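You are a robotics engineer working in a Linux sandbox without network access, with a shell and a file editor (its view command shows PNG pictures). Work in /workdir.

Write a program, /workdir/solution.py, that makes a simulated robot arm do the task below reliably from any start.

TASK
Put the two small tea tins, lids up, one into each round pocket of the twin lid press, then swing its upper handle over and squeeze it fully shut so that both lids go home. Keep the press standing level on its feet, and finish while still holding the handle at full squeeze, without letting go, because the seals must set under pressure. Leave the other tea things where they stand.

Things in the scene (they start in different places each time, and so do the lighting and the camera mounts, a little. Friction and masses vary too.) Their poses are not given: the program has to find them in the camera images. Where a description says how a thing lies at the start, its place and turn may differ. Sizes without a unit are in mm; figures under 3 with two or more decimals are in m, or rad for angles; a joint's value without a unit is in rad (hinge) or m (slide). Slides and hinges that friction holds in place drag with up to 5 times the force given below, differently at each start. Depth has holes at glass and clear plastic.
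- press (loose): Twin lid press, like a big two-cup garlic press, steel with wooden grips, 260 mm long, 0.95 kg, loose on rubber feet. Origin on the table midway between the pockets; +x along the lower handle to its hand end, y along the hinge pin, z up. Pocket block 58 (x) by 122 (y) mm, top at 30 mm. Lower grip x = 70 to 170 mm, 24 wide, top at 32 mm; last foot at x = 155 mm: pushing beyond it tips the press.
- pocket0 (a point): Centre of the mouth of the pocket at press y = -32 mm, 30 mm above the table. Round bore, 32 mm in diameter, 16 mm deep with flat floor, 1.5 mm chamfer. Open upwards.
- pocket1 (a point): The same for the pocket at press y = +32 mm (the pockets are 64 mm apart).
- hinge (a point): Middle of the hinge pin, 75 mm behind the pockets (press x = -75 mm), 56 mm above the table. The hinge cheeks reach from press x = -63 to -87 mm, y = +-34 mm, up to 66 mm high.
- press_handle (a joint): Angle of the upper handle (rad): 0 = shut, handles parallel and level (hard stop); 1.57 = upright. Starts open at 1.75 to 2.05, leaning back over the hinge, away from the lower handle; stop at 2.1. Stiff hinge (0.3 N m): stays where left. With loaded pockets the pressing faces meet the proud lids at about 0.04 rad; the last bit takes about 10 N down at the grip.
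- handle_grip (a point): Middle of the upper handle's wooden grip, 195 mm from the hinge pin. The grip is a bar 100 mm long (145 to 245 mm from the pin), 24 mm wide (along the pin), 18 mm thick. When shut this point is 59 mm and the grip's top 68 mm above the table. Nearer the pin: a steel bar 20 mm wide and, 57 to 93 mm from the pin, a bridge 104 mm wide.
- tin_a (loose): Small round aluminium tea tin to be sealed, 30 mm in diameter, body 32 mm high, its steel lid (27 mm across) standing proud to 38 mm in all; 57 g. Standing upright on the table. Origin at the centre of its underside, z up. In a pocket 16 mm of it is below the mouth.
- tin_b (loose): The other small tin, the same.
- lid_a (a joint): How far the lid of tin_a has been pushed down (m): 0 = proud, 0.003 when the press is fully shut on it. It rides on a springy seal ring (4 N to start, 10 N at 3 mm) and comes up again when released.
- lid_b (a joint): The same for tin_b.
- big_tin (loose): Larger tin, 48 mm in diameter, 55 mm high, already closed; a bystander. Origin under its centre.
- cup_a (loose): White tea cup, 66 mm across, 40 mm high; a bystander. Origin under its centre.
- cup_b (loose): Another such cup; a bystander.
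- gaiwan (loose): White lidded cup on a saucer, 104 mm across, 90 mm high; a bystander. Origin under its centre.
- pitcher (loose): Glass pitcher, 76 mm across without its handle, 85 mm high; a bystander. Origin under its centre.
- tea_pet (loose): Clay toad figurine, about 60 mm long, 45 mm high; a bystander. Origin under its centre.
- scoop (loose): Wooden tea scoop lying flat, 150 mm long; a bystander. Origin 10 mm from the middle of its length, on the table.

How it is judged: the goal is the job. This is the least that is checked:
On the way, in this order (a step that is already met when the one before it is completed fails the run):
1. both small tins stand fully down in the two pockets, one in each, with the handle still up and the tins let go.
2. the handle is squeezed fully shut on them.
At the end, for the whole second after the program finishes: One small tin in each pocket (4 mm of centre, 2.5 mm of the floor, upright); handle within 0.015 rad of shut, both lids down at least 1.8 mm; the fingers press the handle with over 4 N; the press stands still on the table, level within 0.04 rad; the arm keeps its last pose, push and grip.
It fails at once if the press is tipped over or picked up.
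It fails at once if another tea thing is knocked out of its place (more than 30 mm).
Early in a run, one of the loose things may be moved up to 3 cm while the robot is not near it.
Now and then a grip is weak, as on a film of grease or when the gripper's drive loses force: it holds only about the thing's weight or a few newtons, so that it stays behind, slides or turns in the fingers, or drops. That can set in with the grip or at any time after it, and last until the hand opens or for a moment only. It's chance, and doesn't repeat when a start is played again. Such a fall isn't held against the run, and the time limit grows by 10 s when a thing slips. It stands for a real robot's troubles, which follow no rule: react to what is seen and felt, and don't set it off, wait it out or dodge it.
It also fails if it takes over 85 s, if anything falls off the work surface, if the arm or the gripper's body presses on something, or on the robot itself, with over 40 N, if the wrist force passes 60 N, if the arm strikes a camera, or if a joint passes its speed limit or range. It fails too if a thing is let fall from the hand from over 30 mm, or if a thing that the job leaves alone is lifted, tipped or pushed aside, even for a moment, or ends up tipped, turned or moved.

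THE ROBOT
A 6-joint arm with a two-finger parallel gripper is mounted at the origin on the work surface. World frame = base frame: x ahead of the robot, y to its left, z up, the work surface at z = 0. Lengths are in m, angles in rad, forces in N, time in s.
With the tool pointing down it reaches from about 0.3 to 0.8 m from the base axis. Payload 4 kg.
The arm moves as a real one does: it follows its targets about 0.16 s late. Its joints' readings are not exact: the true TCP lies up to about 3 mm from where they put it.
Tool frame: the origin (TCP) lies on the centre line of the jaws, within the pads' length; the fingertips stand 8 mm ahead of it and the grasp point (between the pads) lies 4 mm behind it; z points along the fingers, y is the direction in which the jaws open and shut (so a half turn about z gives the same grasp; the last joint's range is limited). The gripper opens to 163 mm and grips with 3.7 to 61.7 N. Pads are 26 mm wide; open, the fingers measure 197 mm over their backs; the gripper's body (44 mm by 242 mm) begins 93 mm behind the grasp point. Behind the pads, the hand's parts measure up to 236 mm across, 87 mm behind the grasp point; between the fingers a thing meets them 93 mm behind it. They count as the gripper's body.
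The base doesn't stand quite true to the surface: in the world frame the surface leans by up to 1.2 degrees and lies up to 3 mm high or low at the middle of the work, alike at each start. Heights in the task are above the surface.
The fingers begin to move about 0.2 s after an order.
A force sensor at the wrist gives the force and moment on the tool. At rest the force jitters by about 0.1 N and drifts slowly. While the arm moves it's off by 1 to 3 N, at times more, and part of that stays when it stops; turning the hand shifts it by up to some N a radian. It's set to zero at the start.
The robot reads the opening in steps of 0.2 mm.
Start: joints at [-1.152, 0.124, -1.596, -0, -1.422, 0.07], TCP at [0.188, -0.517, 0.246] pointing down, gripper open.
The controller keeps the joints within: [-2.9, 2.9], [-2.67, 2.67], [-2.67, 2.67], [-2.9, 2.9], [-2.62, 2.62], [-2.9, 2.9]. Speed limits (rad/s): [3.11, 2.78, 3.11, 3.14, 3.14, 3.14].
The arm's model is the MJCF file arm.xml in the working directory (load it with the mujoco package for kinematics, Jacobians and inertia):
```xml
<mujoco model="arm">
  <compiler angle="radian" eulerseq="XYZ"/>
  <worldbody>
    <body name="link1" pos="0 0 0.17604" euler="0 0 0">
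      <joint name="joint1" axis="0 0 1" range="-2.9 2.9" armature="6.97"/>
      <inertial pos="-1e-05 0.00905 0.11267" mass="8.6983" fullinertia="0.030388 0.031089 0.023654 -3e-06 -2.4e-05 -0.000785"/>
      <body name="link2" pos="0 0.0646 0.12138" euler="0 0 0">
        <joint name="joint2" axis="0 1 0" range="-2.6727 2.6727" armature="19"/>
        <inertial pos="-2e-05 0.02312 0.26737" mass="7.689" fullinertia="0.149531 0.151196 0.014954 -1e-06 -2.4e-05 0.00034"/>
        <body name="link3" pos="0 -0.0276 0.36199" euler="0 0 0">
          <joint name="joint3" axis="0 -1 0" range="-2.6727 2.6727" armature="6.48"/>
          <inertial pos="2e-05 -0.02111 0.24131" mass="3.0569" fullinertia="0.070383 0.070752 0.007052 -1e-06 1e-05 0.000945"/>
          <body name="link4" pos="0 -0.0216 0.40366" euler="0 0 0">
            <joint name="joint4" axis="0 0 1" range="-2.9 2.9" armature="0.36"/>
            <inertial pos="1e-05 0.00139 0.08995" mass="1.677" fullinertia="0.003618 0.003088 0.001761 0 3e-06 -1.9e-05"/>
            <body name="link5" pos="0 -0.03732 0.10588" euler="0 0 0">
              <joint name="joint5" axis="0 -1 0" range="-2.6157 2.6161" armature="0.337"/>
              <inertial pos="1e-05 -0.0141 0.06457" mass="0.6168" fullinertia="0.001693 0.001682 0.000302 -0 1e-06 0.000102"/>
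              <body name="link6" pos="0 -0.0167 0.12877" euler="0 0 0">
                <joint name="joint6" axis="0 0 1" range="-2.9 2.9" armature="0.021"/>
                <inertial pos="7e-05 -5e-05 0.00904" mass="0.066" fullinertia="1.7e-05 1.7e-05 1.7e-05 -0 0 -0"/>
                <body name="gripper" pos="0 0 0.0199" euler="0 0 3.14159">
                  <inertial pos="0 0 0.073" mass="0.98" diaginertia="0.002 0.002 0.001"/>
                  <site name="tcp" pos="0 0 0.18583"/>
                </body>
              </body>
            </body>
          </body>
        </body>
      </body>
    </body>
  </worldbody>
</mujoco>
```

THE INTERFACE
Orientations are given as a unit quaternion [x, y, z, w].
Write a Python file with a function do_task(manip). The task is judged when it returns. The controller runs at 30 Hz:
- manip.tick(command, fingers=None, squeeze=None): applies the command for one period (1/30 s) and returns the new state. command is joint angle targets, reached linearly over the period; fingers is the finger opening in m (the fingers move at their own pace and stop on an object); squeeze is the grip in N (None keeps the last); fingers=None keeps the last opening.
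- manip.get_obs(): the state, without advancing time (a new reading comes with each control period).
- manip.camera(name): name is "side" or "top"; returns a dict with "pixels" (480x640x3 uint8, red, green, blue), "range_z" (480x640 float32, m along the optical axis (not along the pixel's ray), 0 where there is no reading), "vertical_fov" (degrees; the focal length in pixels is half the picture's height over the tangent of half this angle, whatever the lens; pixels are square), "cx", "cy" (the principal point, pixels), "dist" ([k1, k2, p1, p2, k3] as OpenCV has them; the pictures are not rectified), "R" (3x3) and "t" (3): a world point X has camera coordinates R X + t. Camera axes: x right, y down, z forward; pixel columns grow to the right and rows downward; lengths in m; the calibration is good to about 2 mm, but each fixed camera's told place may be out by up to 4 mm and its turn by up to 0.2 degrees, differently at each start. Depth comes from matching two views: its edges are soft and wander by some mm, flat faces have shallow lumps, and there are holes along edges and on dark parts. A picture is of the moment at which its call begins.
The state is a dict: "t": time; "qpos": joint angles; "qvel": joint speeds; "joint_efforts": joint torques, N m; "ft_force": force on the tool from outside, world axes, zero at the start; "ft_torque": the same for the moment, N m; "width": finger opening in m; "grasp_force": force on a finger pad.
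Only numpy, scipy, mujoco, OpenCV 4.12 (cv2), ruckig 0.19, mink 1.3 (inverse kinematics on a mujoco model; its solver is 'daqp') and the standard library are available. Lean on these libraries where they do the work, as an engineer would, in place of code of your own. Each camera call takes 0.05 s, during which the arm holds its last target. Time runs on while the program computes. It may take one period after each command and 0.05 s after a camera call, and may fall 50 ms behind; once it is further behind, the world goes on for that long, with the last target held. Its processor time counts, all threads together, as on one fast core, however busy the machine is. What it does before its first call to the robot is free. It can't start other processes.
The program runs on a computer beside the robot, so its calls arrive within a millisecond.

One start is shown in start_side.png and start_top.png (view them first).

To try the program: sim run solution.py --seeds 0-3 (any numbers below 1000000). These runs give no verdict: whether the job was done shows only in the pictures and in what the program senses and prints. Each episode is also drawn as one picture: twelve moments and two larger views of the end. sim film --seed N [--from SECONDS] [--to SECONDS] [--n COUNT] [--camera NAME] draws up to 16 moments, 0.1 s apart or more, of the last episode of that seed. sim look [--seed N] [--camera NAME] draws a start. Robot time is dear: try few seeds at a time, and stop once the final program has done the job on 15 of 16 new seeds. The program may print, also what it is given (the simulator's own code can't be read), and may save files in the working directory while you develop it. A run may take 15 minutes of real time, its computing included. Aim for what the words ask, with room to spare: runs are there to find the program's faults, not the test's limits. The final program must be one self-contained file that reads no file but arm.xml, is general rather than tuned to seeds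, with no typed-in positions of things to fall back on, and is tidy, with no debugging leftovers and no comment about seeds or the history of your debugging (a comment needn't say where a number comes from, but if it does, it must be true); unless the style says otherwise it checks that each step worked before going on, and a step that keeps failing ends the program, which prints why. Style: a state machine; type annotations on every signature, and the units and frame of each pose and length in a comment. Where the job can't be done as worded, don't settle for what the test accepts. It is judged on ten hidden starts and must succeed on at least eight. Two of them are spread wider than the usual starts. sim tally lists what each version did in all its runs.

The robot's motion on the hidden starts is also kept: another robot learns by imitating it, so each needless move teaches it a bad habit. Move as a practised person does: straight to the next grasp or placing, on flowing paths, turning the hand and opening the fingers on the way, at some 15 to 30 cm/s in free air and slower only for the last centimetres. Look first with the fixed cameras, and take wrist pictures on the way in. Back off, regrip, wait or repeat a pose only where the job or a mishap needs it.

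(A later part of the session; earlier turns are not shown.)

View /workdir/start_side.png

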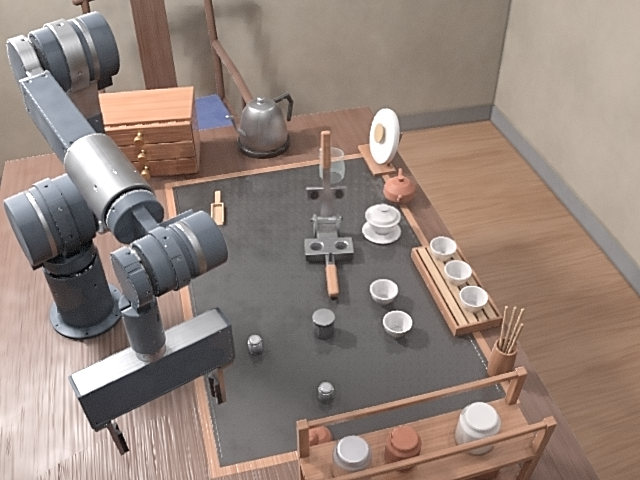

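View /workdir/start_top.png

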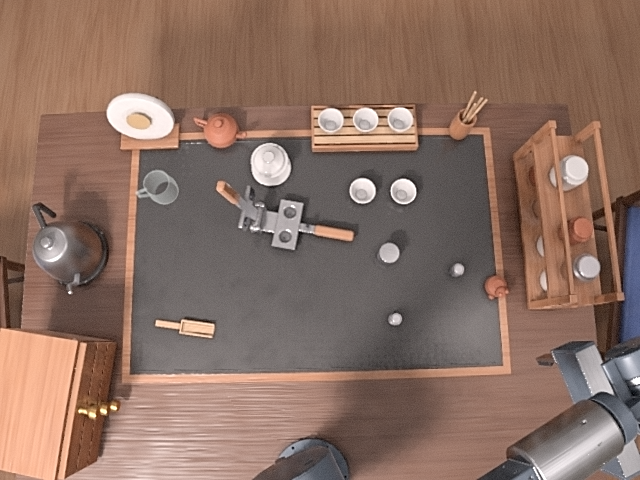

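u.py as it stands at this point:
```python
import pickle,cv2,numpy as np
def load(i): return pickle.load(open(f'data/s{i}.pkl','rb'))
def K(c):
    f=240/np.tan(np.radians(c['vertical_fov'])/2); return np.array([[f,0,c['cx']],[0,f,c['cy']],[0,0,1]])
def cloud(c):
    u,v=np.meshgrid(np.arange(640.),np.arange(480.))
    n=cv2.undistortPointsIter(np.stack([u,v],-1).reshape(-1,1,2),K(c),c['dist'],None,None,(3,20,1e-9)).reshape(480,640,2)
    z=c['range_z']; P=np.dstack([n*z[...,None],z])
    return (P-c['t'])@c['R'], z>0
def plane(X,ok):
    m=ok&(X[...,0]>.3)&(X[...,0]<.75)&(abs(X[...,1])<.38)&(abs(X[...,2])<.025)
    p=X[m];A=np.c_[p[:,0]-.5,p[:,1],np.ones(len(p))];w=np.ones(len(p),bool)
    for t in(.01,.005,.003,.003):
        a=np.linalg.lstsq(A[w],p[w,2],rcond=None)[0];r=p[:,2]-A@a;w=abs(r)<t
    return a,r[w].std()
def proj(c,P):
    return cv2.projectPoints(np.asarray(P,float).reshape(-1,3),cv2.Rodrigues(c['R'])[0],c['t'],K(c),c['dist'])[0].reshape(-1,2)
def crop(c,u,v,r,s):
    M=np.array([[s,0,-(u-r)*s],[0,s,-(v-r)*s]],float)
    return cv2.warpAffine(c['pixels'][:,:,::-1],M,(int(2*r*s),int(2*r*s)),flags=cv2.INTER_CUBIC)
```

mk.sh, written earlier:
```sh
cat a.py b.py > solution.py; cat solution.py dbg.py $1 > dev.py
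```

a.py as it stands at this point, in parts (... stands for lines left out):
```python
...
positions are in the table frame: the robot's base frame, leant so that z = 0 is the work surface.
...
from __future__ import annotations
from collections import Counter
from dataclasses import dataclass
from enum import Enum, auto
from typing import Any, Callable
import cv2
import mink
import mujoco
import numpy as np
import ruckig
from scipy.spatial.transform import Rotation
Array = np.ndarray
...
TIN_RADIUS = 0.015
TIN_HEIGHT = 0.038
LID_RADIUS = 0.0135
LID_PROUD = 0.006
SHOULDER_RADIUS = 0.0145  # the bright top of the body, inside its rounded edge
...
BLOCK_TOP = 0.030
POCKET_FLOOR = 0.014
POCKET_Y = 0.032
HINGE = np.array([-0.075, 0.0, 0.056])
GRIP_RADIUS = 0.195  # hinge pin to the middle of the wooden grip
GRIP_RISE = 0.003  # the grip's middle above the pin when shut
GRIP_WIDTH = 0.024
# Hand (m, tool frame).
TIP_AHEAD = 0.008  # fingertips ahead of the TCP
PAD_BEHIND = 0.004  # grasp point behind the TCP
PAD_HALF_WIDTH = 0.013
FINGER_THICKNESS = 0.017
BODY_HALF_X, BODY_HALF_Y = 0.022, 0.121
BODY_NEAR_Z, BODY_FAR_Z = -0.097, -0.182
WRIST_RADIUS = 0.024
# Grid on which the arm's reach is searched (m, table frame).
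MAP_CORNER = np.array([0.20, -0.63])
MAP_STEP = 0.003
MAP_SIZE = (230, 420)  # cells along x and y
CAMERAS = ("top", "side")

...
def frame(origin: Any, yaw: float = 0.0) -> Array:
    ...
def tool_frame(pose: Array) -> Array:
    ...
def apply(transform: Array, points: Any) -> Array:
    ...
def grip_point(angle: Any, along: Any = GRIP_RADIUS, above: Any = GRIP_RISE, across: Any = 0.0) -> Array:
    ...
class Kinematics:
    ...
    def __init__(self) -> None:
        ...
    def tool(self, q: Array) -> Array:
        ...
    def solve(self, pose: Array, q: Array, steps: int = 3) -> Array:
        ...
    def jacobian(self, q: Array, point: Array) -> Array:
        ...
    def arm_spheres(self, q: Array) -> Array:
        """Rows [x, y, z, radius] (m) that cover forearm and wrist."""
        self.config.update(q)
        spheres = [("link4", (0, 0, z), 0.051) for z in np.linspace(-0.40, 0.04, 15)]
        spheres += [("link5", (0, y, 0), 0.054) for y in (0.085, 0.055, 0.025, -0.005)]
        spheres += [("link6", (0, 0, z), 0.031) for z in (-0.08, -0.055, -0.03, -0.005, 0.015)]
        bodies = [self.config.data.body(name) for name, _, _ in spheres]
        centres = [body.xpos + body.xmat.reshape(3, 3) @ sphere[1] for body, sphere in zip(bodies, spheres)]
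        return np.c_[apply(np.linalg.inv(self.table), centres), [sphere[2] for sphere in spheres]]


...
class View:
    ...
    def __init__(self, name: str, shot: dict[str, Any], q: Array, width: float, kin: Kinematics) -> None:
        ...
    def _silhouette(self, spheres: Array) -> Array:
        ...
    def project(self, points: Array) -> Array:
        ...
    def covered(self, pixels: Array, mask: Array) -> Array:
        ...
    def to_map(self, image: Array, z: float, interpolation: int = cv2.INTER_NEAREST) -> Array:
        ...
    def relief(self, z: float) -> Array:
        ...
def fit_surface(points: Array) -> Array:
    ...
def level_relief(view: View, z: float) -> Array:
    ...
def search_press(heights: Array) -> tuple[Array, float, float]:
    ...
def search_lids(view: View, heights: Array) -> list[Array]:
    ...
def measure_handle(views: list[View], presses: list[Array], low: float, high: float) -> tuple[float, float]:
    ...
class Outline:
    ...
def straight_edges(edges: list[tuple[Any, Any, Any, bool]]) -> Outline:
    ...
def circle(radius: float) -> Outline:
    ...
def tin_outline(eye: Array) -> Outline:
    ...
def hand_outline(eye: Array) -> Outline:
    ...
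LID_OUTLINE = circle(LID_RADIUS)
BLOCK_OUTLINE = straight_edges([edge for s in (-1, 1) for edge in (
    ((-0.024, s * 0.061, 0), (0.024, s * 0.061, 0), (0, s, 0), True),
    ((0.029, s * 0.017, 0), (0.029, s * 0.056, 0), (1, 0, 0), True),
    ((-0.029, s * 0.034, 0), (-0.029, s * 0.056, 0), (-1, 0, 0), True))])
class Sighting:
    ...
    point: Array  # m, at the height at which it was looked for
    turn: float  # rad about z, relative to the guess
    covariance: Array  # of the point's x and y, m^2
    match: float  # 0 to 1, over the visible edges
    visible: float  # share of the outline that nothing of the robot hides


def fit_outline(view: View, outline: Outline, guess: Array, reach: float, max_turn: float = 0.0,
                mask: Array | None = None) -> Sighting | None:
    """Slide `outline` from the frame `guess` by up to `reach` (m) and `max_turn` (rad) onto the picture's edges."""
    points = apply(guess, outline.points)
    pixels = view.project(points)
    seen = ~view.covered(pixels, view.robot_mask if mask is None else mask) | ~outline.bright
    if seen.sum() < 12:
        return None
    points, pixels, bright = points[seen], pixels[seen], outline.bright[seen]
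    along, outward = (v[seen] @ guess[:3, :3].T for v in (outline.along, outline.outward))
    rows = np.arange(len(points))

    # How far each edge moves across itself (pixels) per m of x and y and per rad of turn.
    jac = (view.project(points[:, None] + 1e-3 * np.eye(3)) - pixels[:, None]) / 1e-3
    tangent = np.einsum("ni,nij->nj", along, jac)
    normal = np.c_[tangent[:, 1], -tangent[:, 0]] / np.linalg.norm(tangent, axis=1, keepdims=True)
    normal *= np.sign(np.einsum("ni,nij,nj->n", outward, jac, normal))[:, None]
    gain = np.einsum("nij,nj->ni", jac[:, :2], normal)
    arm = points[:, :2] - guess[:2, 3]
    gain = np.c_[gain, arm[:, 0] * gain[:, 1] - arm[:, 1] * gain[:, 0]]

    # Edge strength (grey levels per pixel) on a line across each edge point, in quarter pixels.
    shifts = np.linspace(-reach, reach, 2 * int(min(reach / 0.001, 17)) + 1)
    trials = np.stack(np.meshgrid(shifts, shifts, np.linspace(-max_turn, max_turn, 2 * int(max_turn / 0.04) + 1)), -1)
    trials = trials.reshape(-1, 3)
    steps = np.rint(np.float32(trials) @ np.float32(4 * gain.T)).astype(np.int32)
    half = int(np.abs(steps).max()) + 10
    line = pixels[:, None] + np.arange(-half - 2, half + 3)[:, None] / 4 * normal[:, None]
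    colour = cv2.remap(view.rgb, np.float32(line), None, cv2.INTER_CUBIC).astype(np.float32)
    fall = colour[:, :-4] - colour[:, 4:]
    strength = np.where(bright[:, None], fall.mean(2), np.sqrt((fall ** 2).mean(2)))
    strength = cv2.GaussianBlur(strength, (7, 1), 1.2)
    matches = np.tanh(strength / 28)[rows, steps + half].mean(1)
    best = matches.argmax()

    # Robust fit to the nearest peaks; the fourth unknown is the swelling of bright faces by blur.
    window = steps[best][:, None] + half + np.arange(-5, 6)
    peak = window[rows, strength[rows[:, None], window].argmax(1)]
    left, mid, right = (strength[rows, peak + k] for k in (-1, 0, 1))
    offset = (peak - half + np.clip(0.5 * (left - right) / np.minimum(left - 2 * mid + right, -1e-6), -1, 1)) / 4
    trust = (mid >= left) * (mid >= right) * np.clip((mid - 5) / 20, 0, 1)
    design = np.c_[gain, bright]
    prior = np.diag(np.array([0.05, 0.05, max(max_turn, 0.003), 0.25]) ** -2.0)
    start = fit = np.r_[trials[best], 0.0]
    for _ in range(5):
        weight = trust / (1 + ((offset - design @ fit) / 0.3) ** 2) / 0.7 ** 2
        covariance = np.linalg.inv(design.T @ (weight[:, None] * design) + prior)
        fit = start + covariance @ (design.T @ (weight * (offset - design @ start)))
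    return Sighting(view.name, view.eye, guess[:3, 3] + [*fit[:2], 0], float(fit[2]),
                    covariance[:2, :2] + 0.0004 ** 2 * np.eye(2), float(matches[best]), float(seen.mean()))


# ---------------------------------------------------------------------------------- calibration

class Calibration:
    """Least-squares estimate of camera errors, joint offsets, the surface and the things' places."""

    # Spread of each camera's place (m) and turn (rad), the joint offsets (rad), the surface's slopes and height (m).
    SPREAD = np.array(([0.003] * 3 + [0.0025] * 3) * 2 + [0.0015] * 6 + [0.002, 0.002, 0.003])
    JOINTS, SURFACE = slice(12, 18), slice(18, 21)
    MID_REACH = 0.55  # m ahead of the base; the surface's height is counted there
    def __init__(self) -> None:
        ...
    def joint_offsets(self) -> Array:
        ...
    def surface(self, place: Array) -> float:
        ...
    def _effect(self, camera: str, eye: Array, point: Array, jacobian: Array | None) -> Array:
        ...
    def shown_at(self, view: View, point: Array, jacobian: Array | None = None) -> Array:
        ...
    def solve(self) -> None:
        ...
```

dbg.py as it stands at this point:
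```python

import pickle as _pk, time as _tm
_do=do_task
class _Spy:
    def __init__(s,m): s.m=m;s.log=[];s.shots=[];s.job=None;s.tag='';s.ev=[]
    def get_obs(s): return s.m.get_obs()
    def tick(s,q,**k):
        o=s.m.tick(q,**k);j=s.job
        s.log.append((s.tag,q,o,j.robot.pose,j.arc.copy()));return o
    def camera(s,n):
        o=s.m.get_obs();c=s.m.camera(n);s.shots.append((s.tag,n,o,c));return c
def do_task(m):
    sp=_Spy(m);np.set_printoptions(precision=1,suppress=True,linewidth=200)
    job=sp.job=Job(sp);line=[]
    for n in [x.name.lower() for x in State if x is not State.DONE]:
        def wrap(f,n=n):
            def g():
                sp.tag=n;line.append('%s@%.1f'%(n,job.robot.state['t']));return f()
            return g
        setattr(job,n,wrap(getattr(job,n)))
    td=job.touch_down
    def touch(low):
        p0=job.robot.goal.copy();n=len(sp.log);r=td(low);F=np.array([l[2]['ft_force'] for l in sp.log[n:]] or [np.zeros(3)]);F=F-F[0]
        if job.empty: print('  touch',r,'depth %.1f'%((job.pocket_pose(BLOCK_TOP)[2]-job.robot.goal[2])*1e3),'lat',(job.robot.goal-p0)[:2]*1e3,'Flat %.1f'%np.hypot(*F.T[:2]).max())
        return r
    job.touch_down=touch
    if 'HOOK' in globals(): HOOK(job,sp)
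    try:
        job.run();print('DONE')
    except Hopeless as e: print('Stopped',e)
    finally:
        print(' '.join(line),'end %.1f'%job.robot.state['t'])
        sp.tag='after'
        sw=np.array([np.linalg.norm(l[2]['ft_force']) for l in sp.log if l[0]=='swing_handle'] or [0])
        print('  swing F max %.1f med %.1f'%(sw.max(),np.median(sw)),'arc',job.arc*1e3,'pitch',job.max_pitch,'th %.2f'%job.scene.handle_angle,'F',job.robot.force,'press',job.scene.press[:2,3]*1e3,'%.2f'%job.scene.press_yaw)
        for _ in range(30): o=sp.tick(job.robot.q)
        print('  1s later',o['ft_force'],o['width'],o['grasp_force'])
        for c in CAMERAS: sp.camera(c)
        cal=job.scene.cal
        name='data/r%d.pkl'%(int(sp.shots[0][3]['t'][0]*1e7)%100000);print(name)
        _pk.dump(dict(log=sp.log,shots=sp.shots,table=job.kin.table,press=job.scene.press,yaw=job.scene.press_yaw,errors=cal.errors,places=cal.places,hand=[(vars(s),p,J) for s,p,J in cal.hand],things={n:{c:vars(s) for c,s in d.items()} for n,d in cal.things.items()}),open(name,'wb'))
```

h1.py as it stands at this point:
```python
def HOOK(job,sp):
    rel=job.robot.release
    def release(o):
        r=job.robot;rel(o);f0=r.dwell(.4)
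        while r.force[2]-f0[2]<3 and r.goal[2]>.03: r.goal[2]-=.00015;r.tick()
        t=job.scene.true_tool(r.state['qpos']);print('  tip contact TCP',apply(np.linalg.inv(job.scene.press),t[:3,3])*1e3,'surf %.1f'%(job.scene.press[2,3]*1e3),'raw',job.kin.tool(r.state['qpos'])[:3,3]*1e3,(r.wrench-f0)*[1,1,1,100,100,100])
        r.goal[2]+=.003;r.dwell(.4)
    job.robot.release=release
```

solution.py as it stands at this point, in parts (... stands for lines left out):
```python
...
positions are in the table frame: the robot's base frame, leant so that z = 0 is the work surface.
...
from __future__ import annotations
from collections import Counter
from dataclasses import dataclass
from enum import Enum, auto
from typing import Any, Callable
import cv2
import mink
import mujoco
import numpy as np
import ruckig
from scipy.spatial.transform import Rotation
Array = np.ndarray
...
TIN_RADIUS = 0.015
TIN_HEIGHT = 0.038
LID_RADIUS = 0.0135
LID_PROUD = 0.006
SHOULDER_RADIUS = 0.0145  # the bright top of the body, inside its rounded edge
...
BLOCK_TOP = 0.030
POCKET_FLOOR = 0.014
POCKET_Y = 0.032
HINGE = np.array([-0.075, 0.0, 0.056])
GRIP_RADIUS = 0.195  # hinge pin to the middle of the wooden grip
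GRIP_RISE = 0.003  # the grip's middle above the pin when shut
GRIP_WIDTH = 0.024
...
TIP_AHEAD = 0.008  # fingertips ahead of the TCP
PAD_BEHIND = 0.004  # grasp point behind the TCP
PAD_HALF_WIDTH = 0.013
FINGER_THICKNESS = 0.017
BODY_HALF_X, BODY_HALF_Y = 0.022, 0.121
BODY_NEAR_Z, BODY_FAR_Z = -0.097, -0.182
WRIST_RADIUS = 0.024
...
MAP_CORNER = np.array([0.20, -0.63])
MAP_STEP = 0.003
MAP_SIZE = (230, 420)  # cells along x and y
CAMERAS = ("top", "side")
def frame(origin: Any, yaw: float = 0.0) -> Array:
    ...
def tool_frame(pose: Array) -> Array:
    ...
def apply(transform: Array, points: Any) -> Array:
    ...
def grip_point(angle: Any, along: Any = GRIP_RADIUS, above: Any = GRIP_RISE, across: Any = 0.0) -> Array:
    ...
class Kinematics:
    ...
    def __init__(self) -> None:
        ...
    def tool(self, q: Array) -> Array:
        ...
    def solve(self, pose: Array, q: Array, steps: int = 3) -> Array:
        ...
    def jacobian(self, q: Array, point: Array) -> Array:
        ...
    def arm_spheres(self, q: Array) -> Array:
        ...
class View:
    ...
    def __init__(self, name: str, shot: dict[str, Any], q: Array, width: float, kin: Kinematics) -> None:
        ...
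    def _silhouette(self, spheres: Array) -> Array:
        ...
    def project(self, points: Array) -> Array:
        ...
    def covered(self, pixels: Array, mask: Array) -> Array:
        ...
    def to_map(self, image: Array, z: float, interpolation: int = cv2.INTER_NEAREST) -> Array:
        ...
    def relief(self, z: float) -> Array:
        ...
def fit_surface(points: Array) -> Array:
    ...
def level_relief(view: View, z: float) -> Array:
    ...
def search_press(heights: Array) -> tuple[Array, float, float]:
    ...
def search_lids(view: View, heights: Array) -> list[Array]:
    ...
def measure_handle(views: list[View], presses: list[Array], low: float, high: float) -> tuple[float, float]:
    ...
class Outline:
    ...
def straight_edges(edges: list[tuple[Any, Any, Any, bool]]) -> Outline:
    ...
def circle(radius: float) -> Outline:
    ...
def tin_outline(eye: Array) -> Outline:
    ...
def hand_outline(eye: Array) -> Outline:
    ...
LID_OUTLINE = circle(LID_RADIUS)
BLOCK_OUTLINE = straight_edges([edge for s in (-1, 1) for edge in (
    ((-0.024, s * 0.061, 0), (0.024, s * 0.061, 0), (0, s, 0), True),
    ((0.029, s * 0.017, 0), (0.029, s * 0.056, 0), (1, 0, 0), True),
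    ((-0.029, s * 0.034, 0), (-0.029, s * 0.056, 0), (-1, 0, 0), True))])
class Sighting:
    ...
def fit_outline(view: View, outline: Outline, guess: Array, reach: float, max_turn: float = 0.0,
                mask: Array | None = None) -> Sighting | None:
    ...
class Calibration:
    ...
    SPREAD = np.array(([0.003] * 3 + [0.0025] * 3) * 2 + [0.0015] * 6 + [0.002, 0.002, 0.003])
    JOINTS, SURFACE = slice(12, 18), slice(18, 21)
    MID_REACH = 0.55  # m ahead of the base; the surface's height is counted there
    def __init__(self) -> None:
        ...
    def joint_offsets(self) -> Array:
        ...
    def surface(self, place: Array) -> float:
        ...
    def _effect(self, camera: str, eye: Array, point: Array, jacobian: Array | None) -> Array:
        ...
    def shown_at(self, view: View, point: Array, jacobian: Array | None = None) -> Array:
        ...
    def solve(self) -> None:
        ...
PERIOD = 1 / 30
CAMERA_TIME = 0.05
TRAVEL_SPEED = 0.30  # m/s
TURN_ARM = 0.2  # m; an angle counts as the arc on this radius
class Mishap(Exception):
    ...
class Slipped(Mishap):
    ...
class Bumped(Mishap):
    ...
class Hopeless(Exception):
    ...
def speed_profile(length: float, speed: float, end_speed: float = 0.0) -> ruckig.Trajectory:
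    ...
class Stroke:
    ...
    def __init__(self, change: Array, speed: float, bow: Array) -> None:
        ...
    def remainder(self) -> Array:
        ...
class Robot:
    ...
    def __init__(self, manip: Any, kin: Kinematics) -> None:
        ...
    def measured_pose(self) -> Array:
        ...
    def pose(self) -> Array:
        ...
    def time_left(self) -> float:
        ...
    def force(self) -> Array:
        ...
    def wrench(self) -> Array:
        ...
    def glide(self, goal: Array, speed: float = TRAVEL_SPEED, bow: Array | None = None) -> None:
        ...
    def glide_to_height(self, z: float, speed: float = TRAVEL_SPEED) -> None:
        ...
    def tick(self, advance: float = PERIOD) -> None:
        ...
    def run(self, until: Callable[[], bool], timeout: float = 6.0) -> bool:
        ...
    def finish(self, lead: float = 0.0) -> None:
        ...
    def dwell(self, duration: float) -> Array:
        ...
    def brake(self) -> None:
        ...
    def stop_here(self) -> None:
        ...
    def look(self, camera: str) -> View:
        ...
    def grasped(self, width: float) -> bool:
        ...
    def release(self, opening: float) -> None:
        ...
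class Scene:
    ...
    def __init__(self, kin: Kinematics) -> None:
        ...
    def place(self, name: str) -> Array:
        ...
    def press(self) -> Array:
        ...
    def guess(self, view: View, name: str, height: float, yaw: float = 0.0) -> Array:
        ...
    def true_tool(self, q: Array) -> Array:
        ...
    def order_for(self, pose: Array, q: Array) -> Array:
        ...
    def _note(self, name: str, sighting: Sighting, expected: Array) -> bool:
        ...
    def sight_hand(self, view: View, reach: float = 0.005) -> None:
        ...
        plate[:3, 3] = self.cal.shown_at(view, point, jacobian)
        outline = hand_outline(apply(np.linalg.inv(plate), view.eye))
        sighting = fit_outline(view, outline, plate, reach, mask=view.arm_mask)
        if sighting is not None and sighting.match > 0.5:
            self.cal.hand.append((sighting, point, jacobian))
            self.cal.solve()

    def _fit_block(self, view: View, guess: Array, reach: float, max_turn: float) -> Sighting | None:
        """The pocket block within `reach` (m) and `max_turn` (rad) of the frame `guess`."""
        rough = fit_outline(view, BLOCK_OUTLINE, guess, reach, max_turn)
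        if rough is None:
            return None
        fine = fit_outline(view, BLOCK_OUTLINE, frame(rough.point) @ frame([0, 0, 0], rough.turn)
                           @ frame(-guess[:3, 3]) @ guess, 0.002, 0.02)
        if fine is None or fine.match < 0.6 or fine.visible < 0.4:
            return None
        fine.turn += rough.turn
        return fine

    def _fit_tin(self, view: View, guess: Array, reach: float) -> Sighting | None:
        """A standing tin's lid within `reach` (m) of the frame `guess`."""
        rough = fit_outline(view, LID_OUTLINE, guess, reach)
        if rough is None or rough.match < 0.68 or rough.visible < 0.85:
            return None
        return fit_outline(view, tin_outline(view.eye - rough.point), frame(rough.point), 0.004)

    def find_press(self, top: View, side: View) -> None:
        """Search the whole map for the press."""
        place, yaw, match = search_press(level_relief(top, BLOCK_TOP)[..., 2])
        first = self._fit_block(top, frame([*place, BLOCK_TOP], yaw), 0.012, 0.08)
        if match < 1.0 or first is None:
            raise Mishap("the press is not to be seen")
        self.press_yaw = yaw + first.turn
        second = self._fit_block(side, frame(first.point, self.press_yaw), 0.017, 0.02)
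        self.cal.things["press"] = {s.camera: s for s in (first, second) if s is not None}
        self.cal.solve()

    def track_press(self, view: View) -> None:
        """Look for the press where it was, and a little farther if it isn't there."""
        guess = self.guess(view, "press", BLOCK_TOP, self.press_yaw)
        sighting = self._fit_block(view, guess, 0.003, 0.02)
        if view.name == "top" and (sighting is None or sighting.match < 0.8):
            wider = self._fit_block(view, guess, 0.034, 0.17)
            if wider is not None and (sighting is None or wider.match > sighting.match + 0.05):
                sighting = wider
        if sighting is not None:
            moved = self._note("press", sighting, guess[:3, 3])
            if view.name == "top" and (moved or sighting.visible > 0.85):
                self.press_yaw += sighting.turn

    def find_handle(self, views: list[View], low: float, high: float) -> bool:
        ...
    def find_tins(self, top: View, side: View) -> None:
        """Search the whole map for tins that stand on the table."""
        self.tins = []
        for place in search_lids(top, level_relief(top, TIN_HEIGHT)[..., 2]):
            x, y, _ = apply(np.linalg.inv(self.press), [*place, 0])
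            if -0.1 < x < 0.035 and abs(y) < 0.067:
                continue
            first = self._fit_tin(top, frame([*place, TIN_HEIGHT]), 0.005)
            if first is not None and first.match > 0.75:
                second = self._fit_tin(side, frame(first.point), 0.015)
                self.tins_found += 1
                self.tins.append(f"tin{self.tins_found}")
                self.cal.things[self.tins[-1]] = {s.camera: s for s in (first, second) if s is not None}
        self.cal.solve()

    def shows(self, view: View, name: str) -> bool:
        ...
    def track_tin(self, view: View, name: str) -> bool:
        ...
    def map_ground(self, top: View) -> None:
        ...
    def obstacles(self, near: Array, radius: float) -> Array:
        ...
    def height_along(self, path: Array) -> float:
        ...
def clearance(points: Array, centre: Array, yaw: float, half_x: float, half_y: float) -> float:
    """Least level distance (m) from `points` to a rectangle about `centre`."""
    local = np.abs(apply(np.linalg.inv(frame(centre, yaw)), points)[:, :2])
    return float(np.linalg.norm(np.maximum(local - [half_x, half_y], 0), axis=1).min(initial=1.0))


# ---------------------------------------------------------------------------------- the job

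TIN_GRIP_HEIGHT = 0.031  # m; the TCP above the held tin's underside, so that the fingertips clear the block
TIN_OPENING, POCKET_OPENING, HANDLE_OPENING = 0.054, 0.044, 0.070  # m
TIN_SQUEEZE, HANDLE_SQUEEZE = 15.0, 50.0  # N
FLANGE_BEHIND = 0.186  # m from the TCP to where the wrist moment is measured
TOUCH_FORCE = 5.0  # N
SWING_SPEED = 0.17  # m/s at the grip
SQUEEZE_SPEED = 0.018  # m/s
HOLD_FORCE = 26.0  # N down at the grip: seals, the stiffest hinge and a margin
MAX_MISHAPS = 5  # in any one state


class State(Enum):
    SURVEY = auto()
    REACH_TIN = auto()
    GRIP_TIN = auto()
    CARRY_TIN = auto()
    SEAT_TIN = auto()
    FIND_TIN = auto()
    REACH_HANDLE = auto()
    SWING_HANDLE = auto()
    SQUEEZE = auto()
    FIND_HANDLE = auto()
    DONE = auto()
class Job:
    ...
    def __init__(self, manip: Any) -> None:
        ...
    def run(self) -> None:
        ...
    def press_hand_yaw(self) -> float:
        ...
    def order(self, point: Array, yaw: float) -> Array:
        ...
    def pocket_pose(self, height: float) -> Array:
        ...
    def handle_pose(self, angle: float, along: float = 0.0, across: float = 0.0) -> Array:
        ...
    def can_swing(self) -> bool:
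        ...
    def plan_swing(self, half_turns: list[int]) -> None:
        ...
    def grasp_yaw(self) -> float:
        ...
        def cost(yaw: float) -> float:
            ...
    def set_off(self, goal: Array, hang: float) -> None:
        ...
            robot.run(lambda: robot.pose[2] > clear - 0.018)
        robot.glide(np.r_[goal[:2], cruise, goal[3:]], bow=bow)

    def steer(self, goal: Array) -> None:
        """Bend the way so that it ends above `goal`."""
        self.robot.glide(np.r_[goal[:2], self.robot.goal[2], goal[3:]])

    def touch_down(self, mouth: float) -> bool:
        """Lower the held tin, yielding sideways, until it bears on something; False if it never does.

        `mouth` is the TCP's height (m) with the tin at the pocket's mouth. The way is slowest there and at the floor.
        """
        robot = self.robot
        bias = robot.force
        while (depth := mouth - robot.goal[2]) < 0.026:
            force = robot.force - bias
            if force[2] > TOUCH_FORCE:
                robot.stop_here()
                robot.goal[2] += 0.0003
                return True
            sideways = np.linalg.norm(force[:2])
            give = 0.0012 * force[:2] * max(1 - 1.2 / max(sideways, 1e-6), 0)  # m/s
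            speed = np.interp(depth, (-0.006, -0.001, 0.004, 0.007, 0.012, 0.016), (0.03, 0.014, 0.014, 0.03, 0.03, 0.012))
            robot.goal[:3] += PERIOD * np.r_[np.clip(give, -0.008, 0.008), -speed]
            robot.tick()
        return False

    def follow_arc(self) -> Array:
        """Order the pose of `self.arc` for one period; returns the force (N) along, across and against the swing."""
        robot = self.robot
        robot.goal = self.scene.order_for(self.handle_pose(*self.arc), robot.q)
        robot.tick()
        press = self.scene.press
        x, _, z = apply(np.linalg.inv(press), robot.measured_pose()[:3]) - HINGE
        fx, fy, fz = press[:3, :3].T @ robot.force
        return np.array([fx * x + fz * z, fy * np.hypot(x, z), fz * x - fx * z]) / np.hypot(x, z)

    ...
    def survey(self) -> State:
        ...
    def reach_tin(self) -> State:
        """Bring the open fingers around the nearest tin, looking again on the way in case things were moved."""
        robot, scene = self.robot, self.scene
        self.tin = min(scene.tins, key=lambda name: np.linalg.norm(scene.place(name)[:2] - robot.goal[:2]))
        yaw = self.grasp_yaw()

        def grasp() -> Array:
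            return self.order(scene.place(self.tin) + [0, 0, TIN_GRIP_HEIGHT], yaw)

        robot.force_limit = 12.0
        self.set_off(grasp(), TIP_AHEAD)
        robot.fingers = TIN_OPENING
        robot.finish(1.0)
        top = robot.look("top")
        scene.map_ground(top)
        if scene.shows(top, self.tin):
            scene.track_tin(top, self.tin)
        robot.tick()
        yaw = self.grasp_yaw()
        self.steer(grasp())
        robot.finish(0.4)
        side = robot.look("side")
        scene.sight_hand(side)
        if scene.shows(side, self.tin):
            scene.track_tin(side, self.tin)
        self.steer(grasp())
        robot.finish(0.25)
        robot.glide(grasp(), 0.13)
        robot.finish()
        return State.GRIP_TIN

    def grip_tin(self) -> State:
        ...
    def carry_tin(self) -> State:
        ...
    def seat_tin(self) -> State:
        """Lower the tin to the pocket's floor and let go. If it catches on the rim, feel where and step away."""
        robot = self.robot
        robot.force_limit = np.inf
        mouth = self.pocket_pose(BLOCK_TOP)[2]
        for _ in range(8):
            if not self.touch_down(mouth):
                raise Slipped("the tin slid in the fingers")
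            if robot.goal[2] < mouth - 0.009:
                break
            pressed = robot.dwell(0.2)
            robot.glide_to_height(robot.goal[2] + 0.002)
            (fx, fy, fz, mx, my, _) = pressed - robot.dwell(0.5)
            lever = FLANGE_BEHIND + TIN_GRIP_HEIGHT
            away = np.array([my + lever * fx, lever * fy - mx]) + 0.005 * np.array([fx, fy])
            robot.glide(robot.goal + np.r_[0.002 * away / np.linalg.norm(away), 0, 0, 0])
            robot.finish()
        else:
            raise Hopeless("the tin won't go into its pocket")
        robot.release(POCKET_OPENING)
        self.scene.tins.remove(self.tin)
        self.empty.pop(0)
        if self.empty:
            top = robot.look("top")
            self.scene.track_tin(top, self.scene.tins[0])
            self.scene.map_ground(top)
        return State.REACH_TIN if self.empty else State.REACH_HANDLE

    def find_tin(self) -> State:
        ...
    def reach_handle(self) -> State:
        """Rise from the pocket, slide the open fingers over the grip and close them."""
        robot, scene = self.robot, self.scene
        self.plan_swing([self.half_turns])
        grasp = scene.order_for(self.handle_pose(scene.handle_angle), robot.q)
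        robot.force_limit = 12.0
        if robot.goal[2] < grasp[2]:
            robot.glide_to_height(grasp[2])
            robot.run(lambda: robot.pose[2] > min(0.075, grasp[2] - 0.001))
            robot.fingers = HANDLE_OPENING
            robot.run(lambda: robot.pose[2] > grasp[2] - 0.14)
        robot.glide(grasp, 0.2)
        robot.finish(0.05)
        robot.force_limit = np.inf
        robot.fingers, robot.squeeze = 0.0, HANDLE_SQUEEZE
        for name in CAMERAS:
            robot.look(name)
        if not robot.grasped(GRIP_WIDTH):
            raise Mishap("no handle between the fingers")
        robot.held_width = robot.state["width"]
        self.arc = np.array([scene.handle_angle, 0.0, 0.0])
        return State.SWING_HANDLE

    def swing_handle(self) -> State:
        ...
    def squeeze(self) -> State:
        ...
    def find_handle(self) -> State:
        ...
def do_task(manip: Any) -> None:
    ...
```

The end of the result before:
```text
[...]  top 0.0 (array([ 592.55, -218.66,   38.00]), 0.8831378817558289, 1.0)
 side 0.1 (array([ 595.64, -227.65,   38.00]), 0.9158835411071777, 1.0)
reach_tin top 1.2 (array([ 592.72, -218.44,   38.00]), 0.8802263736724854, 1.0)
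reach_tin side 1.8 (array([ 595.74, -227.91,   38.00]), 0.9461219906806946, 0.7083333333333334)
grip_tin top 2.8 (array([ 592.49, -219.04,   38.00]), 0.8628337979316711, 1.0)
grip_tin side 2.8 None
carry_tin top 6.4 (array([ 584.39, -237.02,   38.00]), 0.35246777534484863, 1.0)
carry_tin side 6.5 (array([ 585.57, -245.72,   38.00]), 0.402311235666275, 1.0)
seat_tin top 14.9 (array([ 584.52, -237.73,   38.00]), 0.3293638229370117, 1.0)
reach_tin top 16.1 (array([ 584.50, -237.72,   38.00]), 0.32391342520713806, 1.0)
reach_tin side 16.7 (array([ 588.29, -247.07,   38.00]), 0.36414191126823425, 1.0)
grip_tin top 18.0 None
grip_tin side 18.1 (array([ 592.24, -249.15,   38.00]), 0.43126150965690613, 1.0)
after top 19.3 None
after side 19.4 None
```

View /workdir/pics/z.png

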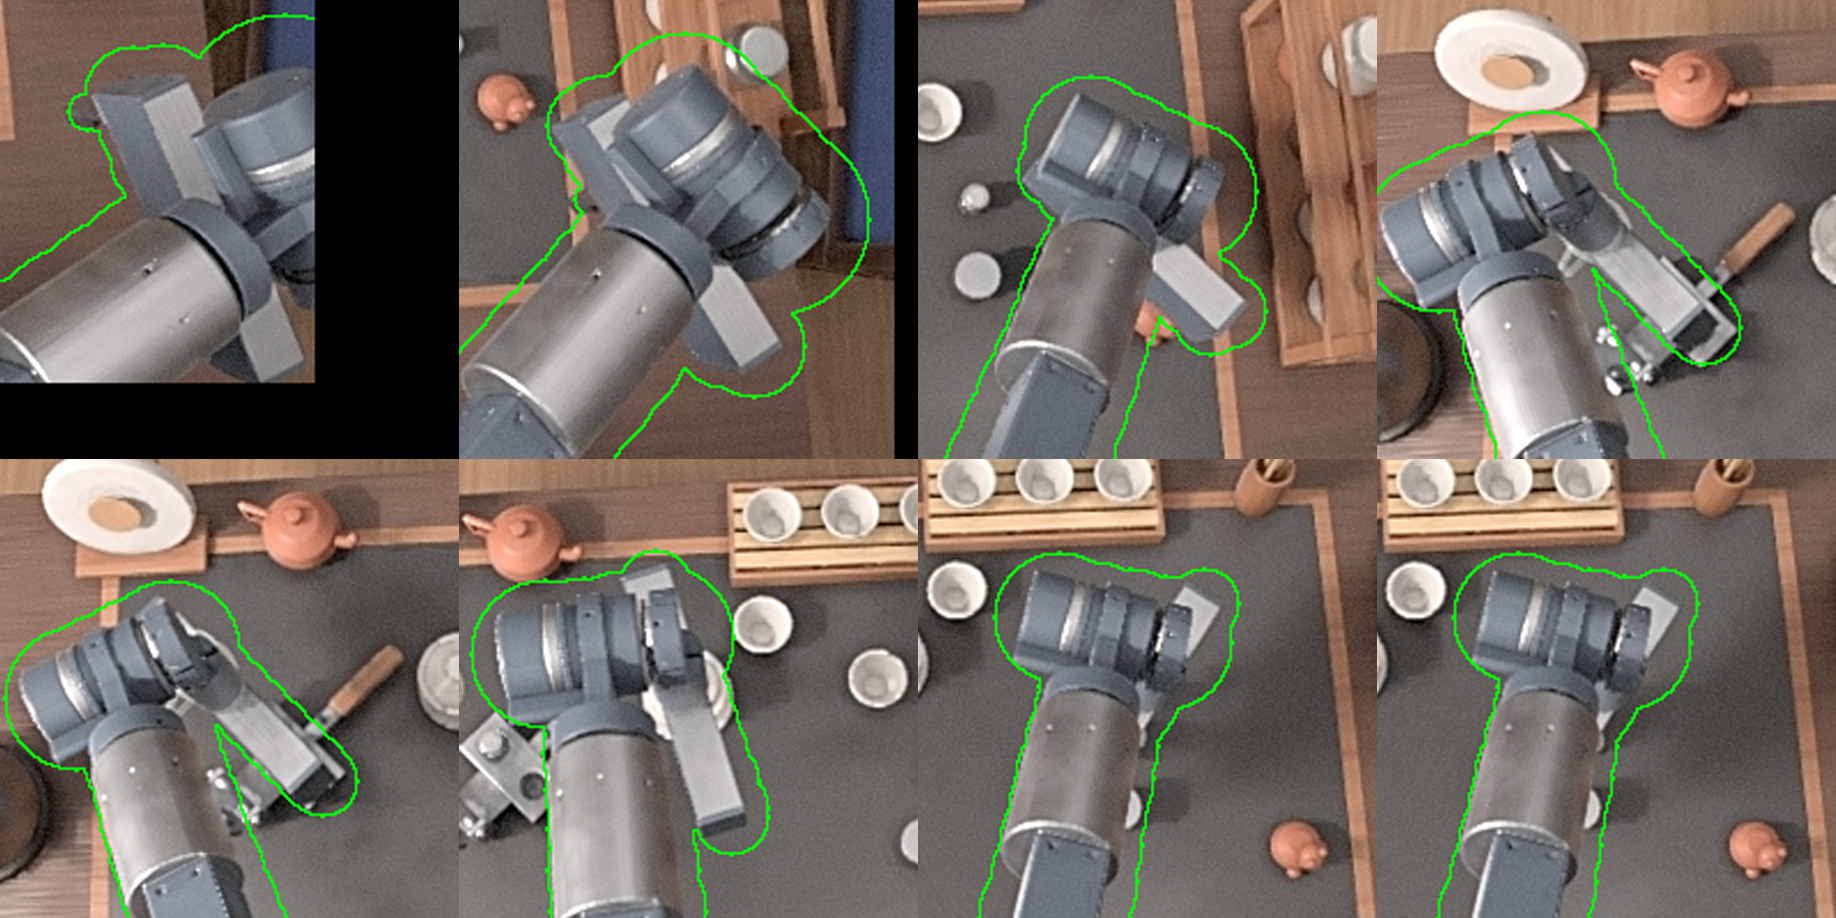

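```bash
cd /workdir; python - <<'E'
s=open('a.py').read()
s=s.replace("-0.097, -0.182\n","-0.097, -0.1855\n")
s=s.replace('''        spheres += [("link5", (0, y, 0), 0.054) for y in (0.085, 0.055, 0.025, -0.005)]''','''        spheres += [("link5", (0, y, 0), r) for y, r in ((0.085, 0.052), (0.055, 0.05), (0.025, 0.048), (-0.01, 0.042))]''')
a=s.index('def fit_outline');b=s.index('# ---------------------------------------------------------------------------------- calibration')
s=s[:a]+'''def project_outline(view: View, outline: Outline, at: Array, mask: Array) -> tuple[Array, Array, Array, Array]:
    """The outline's visible points in the frame `at`: which, their pixels, outward normals and pixels per m of x, y."""
    points = apply(at, outline.points)
    pixels = view.project(points[:, None] + 1e-3 * np.r_[np.eye(3), np.zeros((1, 3))])
    pixels, jac = pixels[:, 3], (pixels[:, :3] - pixels[:, 3:]) / 1e-3
    tangent, outward = (np.einsum("ni,nij->nj", v @ at[:3, :3].T, jac) for v in (outline.along, outline.outward))
    normal = np.c_[tangent[:, 1], -tangent[:, 0]] / np.linalg.norm(tangent, axis=1, keepdims=True)
    normal *= np.sign((outward * normal).sum(1, keepdims=True))
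    seen = ~view.covered(pixels, mask) | ~outline.bright
    return seen, pixels[seen], normal[seen], jac[seen, :2]


def edge_strength(view: View, pixels: Array, normal: Array, bright: Array) -> Array:
    """Change of grey level per pixel across edges (rows) at trial `pixels` (columns); signed where `bright`."""
    inner, outer = (cv2.remap(view.rgb, np.float32(pixels + side * normal[:, None]), None, cv2.INTER_CUBIC)
                    for side in (-0.5, 0.5))
    fall = cv2.subtract(inner, outer, dtype=cv2.CV_32F)
    third = np.full(3, 1 / 3, np.float32)
    return np.where(bright[:, None], fall @ third, np.sqrt(fall ** 2 @ third))


def fit_outline(view: View, outline: Outline, guess: Array, reach: float, max_turn: float = 0.0,
                mask: Array | None = None) -> Sighting | None:
    """Slide `outline` from the frame `guess` by up to `reach` (m) and `max_turn` (rad) onto the picture's edges."""
    mask = view.robot_mask if mask is None else mask
    shifts = np.linspace(-reach, reach, 2 * int(np.clip(reach / 0.001, 1, 15)) + 1)
    shifts = np.stack(np.meshgrid(shifts, shifts), -1).reshape(-1, 2)
    best, at, turn = -np.inf, guess, 0.0
    for trial in np.linspace(-max_turn, max_turn, 2 * int(max_turn / 0.06) + 1) * (max_turn >= 0.06):
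        turned = guess.copy()
        turned[:3, :3] = frame([0, 0, 0], trial)[:3, :3] @ guess[:3, :3]
        seen, pixels, normal, jac = project_outline(view, outline, turned, mask)
        if seen.sum() < 10:
            return None
        matches = np.tanh(edge_strength(view, pixels[:, None] + shifts @ jac, normal, outline.bright[seen]) / 28).mean(0)
        if matches.max() > best:
            best, at, turn = matches.max(), frame([*shifts[matches.argmax()], 0]) @ turned, trial

    # The nearest peak on a line across each edge point, in pixels.
    seen, pixels, normal, jac = project_outline(view, outline, at, mask)
    if seen.sum() < 10:
        return None
    rows, line = np.arange(seen.sum()), np.arange(-10, 11) / 4
    strength = edge_strength(view, pixels[:, None] + line[:, None] * normal[:, None], normal, outline.bright[seen])
    strength = cv2.GaussianBlur(strength, (7, 1), 1.2)
    peak = 4 + strength[:, 4:-4].argmax(1)
    left, mid, right = (strength[rows, peak + k] for k in (-1, 0, 1))
    offset = line[peak] + np.clip(0.5 * (left - right) / np.minimum(left - 2 * mid + right, -1e-6), -1, 1) / 4
    trust = (mid >= left) * (mid >= right) * np.clip((mid - 5) / 20, 0, 1)

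    # Robust fit of x, y, turn and of the swelling of bright faces by blur.
    gain = np.einsum("nij,nj->ni", jac, normal)
    arm = outline.points[seen] @ at[:2, :3].T
    design = np.c_[gain, arm[:, 0] * gain[:, 1] - arm[:, 1] * gain[:, 0], outline.bright[seen]]
    prior = np.diag(np.array([0.05, 0.05, max(max_turn, 0.003), 0.25]) ** -2.0)
    fit = np.zeros(4)
    for _ in range(6):
        weight = trust / (1 + ((offset - design @ fit) / 0.3) ** 2) / 0.7 ** 2
        covariance = np.linalg.inv(design.T @ (weight[:, None] * design) + prior)
        fit = covariance @ (design.T @ (weight * offset))
    on_edge = strength[rows, np.clip(np.rint(4 * design @ fit).astype(int) + 10, 0, 20)]
    return Sighting(view.name, view.eye, at[:3, 3] + [*fit[:2], 0], float(turn + fit[2]),
                    covariance[:2, :2] + 0.0004 ** 2 * np.eye(2), float(np.tanh(on_edge / 28).mean()),
                    float(seen.mean()))


'''+s[b:]
open('a.py','w').write(s)
s=open('b.py').read()
a=s.index('    def _fit_block');b=s.index('    def _fit_tin')
s=s[:a]+'''    def _fit_block(self, view: View, point: Array, yaw: float, reach: float, max_turn: float) -> Sighting | None:
        """The pocket block within `reach` (m) of `point` and `max_turn` (rad) of `yaw`."""
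        rough = fit_outline(view, BLOCK_OUTLINE, frame(point, yaw), reach, max_turn)
        fine = rough and fit_outline(view, BLOCK_OUTLINE, frame(rough.point, yaw + rough.turn), 0.001, 0.03)
        if fine is None or fine.match < 0.6 or fine.visible < 0.4:
            return None
        fine.turn += rough.turn
        return fine

'''+s[b:]
s=s.replace("self._fit_block(top, frame([*place, BLOCK_TOP], yaw), 0.012, 0.08)","self._fit_block(top, np.r_[place, BLOCK_TOP], yaw, 0.012, 0.06)")
s=s.replace("self._fit_block(side, frame(first.point, self.press_yaw), 0.017, 0.02)","self._fit_block(side, first.point, self.press_yaw, 0.02, 0.02)")
s=s.replace('''        guess = self.guess(view, "press", BLOCK_TOP, self.press_yaw)
        sighting = self._fit_block(view, guess, 0.003, 0.02)''','''        expected = self.guess(view, "press", BLOCK_TOP)[:3, 3]
        sighting = self._fit_block(view, expected, self.press_yaw, 0.003, 0.02)''')
s=s.replace("self._fit_block(view, guess, 0.034, 0.17)","self._fit_block(view, expected, self.press_yaw, 0.034, 0.2)").replace('self._note("press", sighting, guess[:3, 3])','self._note("press", sighting, expected)')
s=s.replace("frame(first.point), 0.015)","frame(first.point), 0.018)")
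s=s.replace('''        top = robot.look("top")
        scene.map_ground(top)
        if scene''','''        top = robot.look("top")
        scene.sight_hand(top)
        scene.map_ground(top)
        if scene''')
a=s.index('    def touch_down');b=s.index('    def follow_arc')
s=s[:a]+'''    def touch_down(self, mouth: float) -> Array:
        """Lower the held tin, yielding sideways, until it bears on something; returns the wrench from before that.

        `mouth` is the TCP's height (m) with the tin at the pocket's mouth. The way is slowest there and at the floor.
        """
        robot = self.robot
        free = robot.wrench
        while (depth := mouth - robot.goal[2]) < 0.026:
            force = robot.force - free[:3]
            if force[2] > (FLOOR_FORCE if depth > 0.012 else RIM_FORCE):
                robot.stop_here()
                return free
            if np.linalg.norm(force) < 1.5:
                free += 0.15 * (robot.wrench - free)
            give = 0.0015 * force[:2] * max(1 - 1.2 / max(np.linalg.norm(force[:2]), 1e-6), 0)  # m/s
            speed = np.interp(depth, (-0.006, -0.001, 0.004, 0.007, 0.012, 0.016), (0.03, 0.014, 0.014, 0.03, 0.03, 0.012))
            robot.goal[:3] += PERIOD * np.r_[np.clip(give, -0.008, 0.008), -speed]
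            robot.tick()
        raise Slipped("the tin slid in the fingers")

    def step_off_rim(self, contact: Array) -> None:
        """Ease the tin off the rim, away from the side on which the wrench `contact` (N, N m) shows it to bear."""
        robot = self.robot
        fx, fy, _, mx, my, _ = contact
        lever = FLANGE_BEHIND + TIN_GRIP_HEIGHT
        away = np.array([my + lever * fx, lever * fy - mx]) + 0.003 * np.array([fx, fy])
        robot.glide(robot.goal + np.r_[0.002 * away / np.linalg.norm(away), 0.004, 0, 0])
        robot.finish()
        robot.run(lambda: np.all(np.abs(robot.measured_pose() - robot.goal)[:3] < [0.0005, 0.0005, 0.0025]), 0.8)

'''+s[b:]
a=s.index('        for _ in range(8):\n            if not self.touch');b=s.index('        else:\n            raise Hopeless("the tin won')
s=s[:a]+'''        for _ in range(8):
            free = self.touch_down(mouth)
            if robot.goal[2] < mouth - 0.009:
                break
            contact = robot.dwell(0.2) - free
            if contact[2] > 3.0:
                self.step_off_rim(contact)
'''+s[b:]
s=s.replace("TOUCH_FORCE = 5.0  # N","RIM_FORCE, FLOOR_FORCE = 9.0, 4.0  # N at which the tin counts as caught on the rim, or as down")
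s=s.replace('''        robot.force_limit = 12.0
        self.set_off(grasp(), TIP_AHEAD)
        robot.fingers = TIN_OPENING''','''        self.set_off(grasp(), TIP_AHEAD)
        robot.fingers, robot.force_limit = TIN_OPENING, 12.0''')
s=s.replace('''        robot.force_limit = 12.0
        if robot.goal[2] < grasp[2]:''','''        if robot.goal[2] < grasp[2]:''').replace("        robot.glide(grasp, 0.2)\n","        robot.force_limit = 12.0\n        robot.glide(grasp, 0.2)\n")
s=s.replace("TIN_GRIP_HEIGHT = 0.031","TIN_GRIP_HEIGHT = 0.029")
open('b.py','w').write(s)
s=open('dbg.py').read()
s=s.replace("print('  touch',r,'depth","print('  touch','depth")
open('dbg.py','w').write(s)
s=open('h1.py').read()
s=s.replace("r.goal[2]+=.003;r.dwell(.4)","r.goal[2]+=.006;r.dwell(.3)")
open('h1.py','w').write(s)
E
sh mk.sh h1.py
cat > v6.py <<'E'
from u import *
import sys,time
import solution as S
from solution import *
np.set_printoptions(precision=1,suppress=True,linewidth=200,floatmode='fixed')
for f in sys.argv[1:]:
    r=pickle.load(open(f,'rb'));k=Kinematics();k.table=r['table']
    sc=Scene(k);V=[View(c,s,o['qpos'],o['width'],k) for _,c,o,s in r['shots']]
    sc.find_press(*V[:2]);sc.sight_hand(V[1],.014);sc.sight_hand(V[0],.014);sc.find_tins(*V[:2]);print(f,sc.tins,len(sc.cal.hand))
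    for v,(tag,c,o,_) in zip(V[2:],r['shots'][2:]):
        t=time.time();n=len(sc.cal.hand);sc.sight_hand(v);t1=time.time()
        ok=len(sc.cal.hand)>n
        if tag=='grip_tin' or tag=='carry_tin': sc.track_press(v)
        t2=time.time();tt=sc.shows(v,sc.tins[1]) and sc.track_tin(v,sc.tins[1]);t3=time.time()
        print(' ',tag,c,'%.1f'%o['t'],ok and '%.2f %.2f'%(sc.cal.hand[-1][0].match,sc.cal.hand[-1][0].visible),sc.place('press')*1e3,sc.place(sc.tins[1])*1e3,tt,np.diff([t,t1,t2,t3])*1e3)
    cal=sc.cal
    for c in CAMERAS:
        out=[]
        for s,p,J in cal.hand:
            if s.camera!=c: continue
            e=((s.point-p)[:2]-cal._effect(c,s.eye,s.point,J)@cal.errors)*1e3
            w,E=np.linalg.eigh(s.covariance);out.append(e if w[1]<.005**2 else np.array([e@E[:,0]*np.sign(E[1,0])]))
        print('  hand',c,*out)
E
python v6.py data/r36572.pkl data/r53837.pkl
```

```text
data/r36572.pkl ['tin1', 'tin2'] 1
  reach_tin top 1.2 0.85 0.36 [611.6 234.2   2.2] [ 594.5 -224.3    2.6] True [3.2 0.0 3.1]
  reach_tin side 1.8 0.96 0.91 [610.7 233.0   2.3] [ 593.4 -225.1    2.9] False [4.4 0.0 0.2]
  grip_tin top 2.8 0.98 0.43 [611.3 232.5   2.7] [ 593.7 -225.4    3.3] True [2.6 3.1 2.8]
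  grip_tin side 2.8 0.93 0.88 [611.3 232.2   2.4] [ 593.6 -225.7    3.0] False [4.3 3.0 0.2]
  carry_tin top 6.4 0.82 0.48 [611.5 232.9   1.8] [ 585.8 -244.2    2.4] True [2.9 0.7 5.6]
  carry_tin side 6.5 0.89 0.89 [610.6 231.8   2.3] [ 584.6 -244.5    2.9] True [4.5 3.3 3.0]
  seat_tin top 14.9 0.94 0.50 [610.6 231.7   2.3] [ 584.5 -244.7    3.0] True [2.8 0.0 3.0]
  reach_tin top 16.1 0.85 0.33 [610.8 232.0   2.1] [ 584.6 -244.5    2.8] True [2.6 0.0 3.0]
  reach_tin side 16.7 0.87 1.00 [610.9 232.1   2.2] [ 584.7 -244.4    2.8] True [4.8 0.0 3.1]
  grip_tin top 18.0 False [610.7 231.9   2.3] [ 584.7 -244.3    2.8] False [0.8 3.5 0.2]
  grip_tin side 18.1 0.93 0.98 [610.7 232.0   2.4] [ 585.1 -244.3    2.9] True [4.8 3.1 3.1]
  after top 19.3 False [610.7 232.0   2.4] [ 585.1 -244.3    2.9] False [0.8 0.0 0.2]
  after side 19.4 0.92 0.98 [610.7 232.0   2.5] [ 585.0 -244.3    3.0] False [4.6 0.0 0.2]
  hand top [-0.0] [0.4] [0.0] [0.1] [-0.1]
  hand side [-0.1 -0.2] [0.3 0.1] [0.2 0.9] [0.3 0.4] [-0.4 -0.1] [ 0.1 -0.2] [ 0.1 -0.1]
data/r53837.pkl ['tin1', 'tin2'] 1
  reach_tin top 1.0 0.94 0.12 [601.6 171.1   3.0] [ 343.2 -247.1    3.0] True [2.4 0.0 2.6]
  reach_tin side 1.6 0.77 0.99 [600.7 170.7   3.0] [ 342.4 -247.5    3.1] False [4.3 0.0 0.2]
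  grip_tin top 2.5 0.76 0.32 [620.8 156.3   3.2] [ 343.1 -247.5    3.4] False [ 2.3 46.2  0.2]
  grip_tin side 2.6 0.75 1.00 [619.0 156.5   2.9] [ 342.1 -247.5    3.2] True [5.3 3.7 3.1]
  carry_tin top 5.5 0.83 0.52 [619.0 157.5   2.1] [ 341.9 -247.1    2.5] False [3.1 4.3 3.8]
  carry_tin side 5.6 0.89 0.99 [620.2 157.8   1.7] [ 342.4 -246.8    2.2] False [4.8 3.3 5.6]
  seat_tin top 9.0 0.98 0.50 [620.2 158.3   1.3] [ 342.3 -246.6    1.9] False [4.1 0.0 5.2]
  reach_tin top 10.4 0.93 0.30 [620.3 158.2   1.4] [ 342.3 -246.7    2.0] False [3.3 0.0 3.9]
  reach_tin side 11.0 0.71 0.99 [620.4 158.1   1.5] [ 342.6 -246.8    2.1] False [4.9 0.0 3.8]
  grip_tin top 11.9 0.99 0.15 [620.4 158.0   1.6] [ 342.6 -246.9    2.3] False [3.1 3.5 0.2]
  grip_tin side 12.0 0.78 0.99 [620.4 158.0   1.8] [ 342.7 -246.9    2.5] False [5.2 0.5 4.0]
  carry_tin top 15.1 0.97 0.58 [620.5 158.2   1.6] [ 342.6 -246.8    2.3] False [3.3 3.4 3.9]
  carry_tin side 15.1 0.82 1.00 [620.5 158.2   1.5] [ 342.7 -246.8    2.3] False [5.2 3.8 3.9]
  after top 19.5 0.97 0.54 [620.6 158.4   1.3] [ 342.7 -246.7    2.1] False [3.5 0.0 4.2]
  after side 19.6 0.83 0.99 [620.4 158.3   1.3] [ 342.5 -246.8    2.1] False [5.7 0.0 4.1]
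  hand top [0.1] [0.4] [0.2] [-0.2] [0.5] [0.7] [-0.3] [-0.4]
  hand side [-0.2  0.0] [ 0.2 -0.2] [0.6 0.2] [-0.8  0.2] [-0.2 -0.3] [ 0.1 -0.4] [-0.0  0.3] [0.3 0.1]
```

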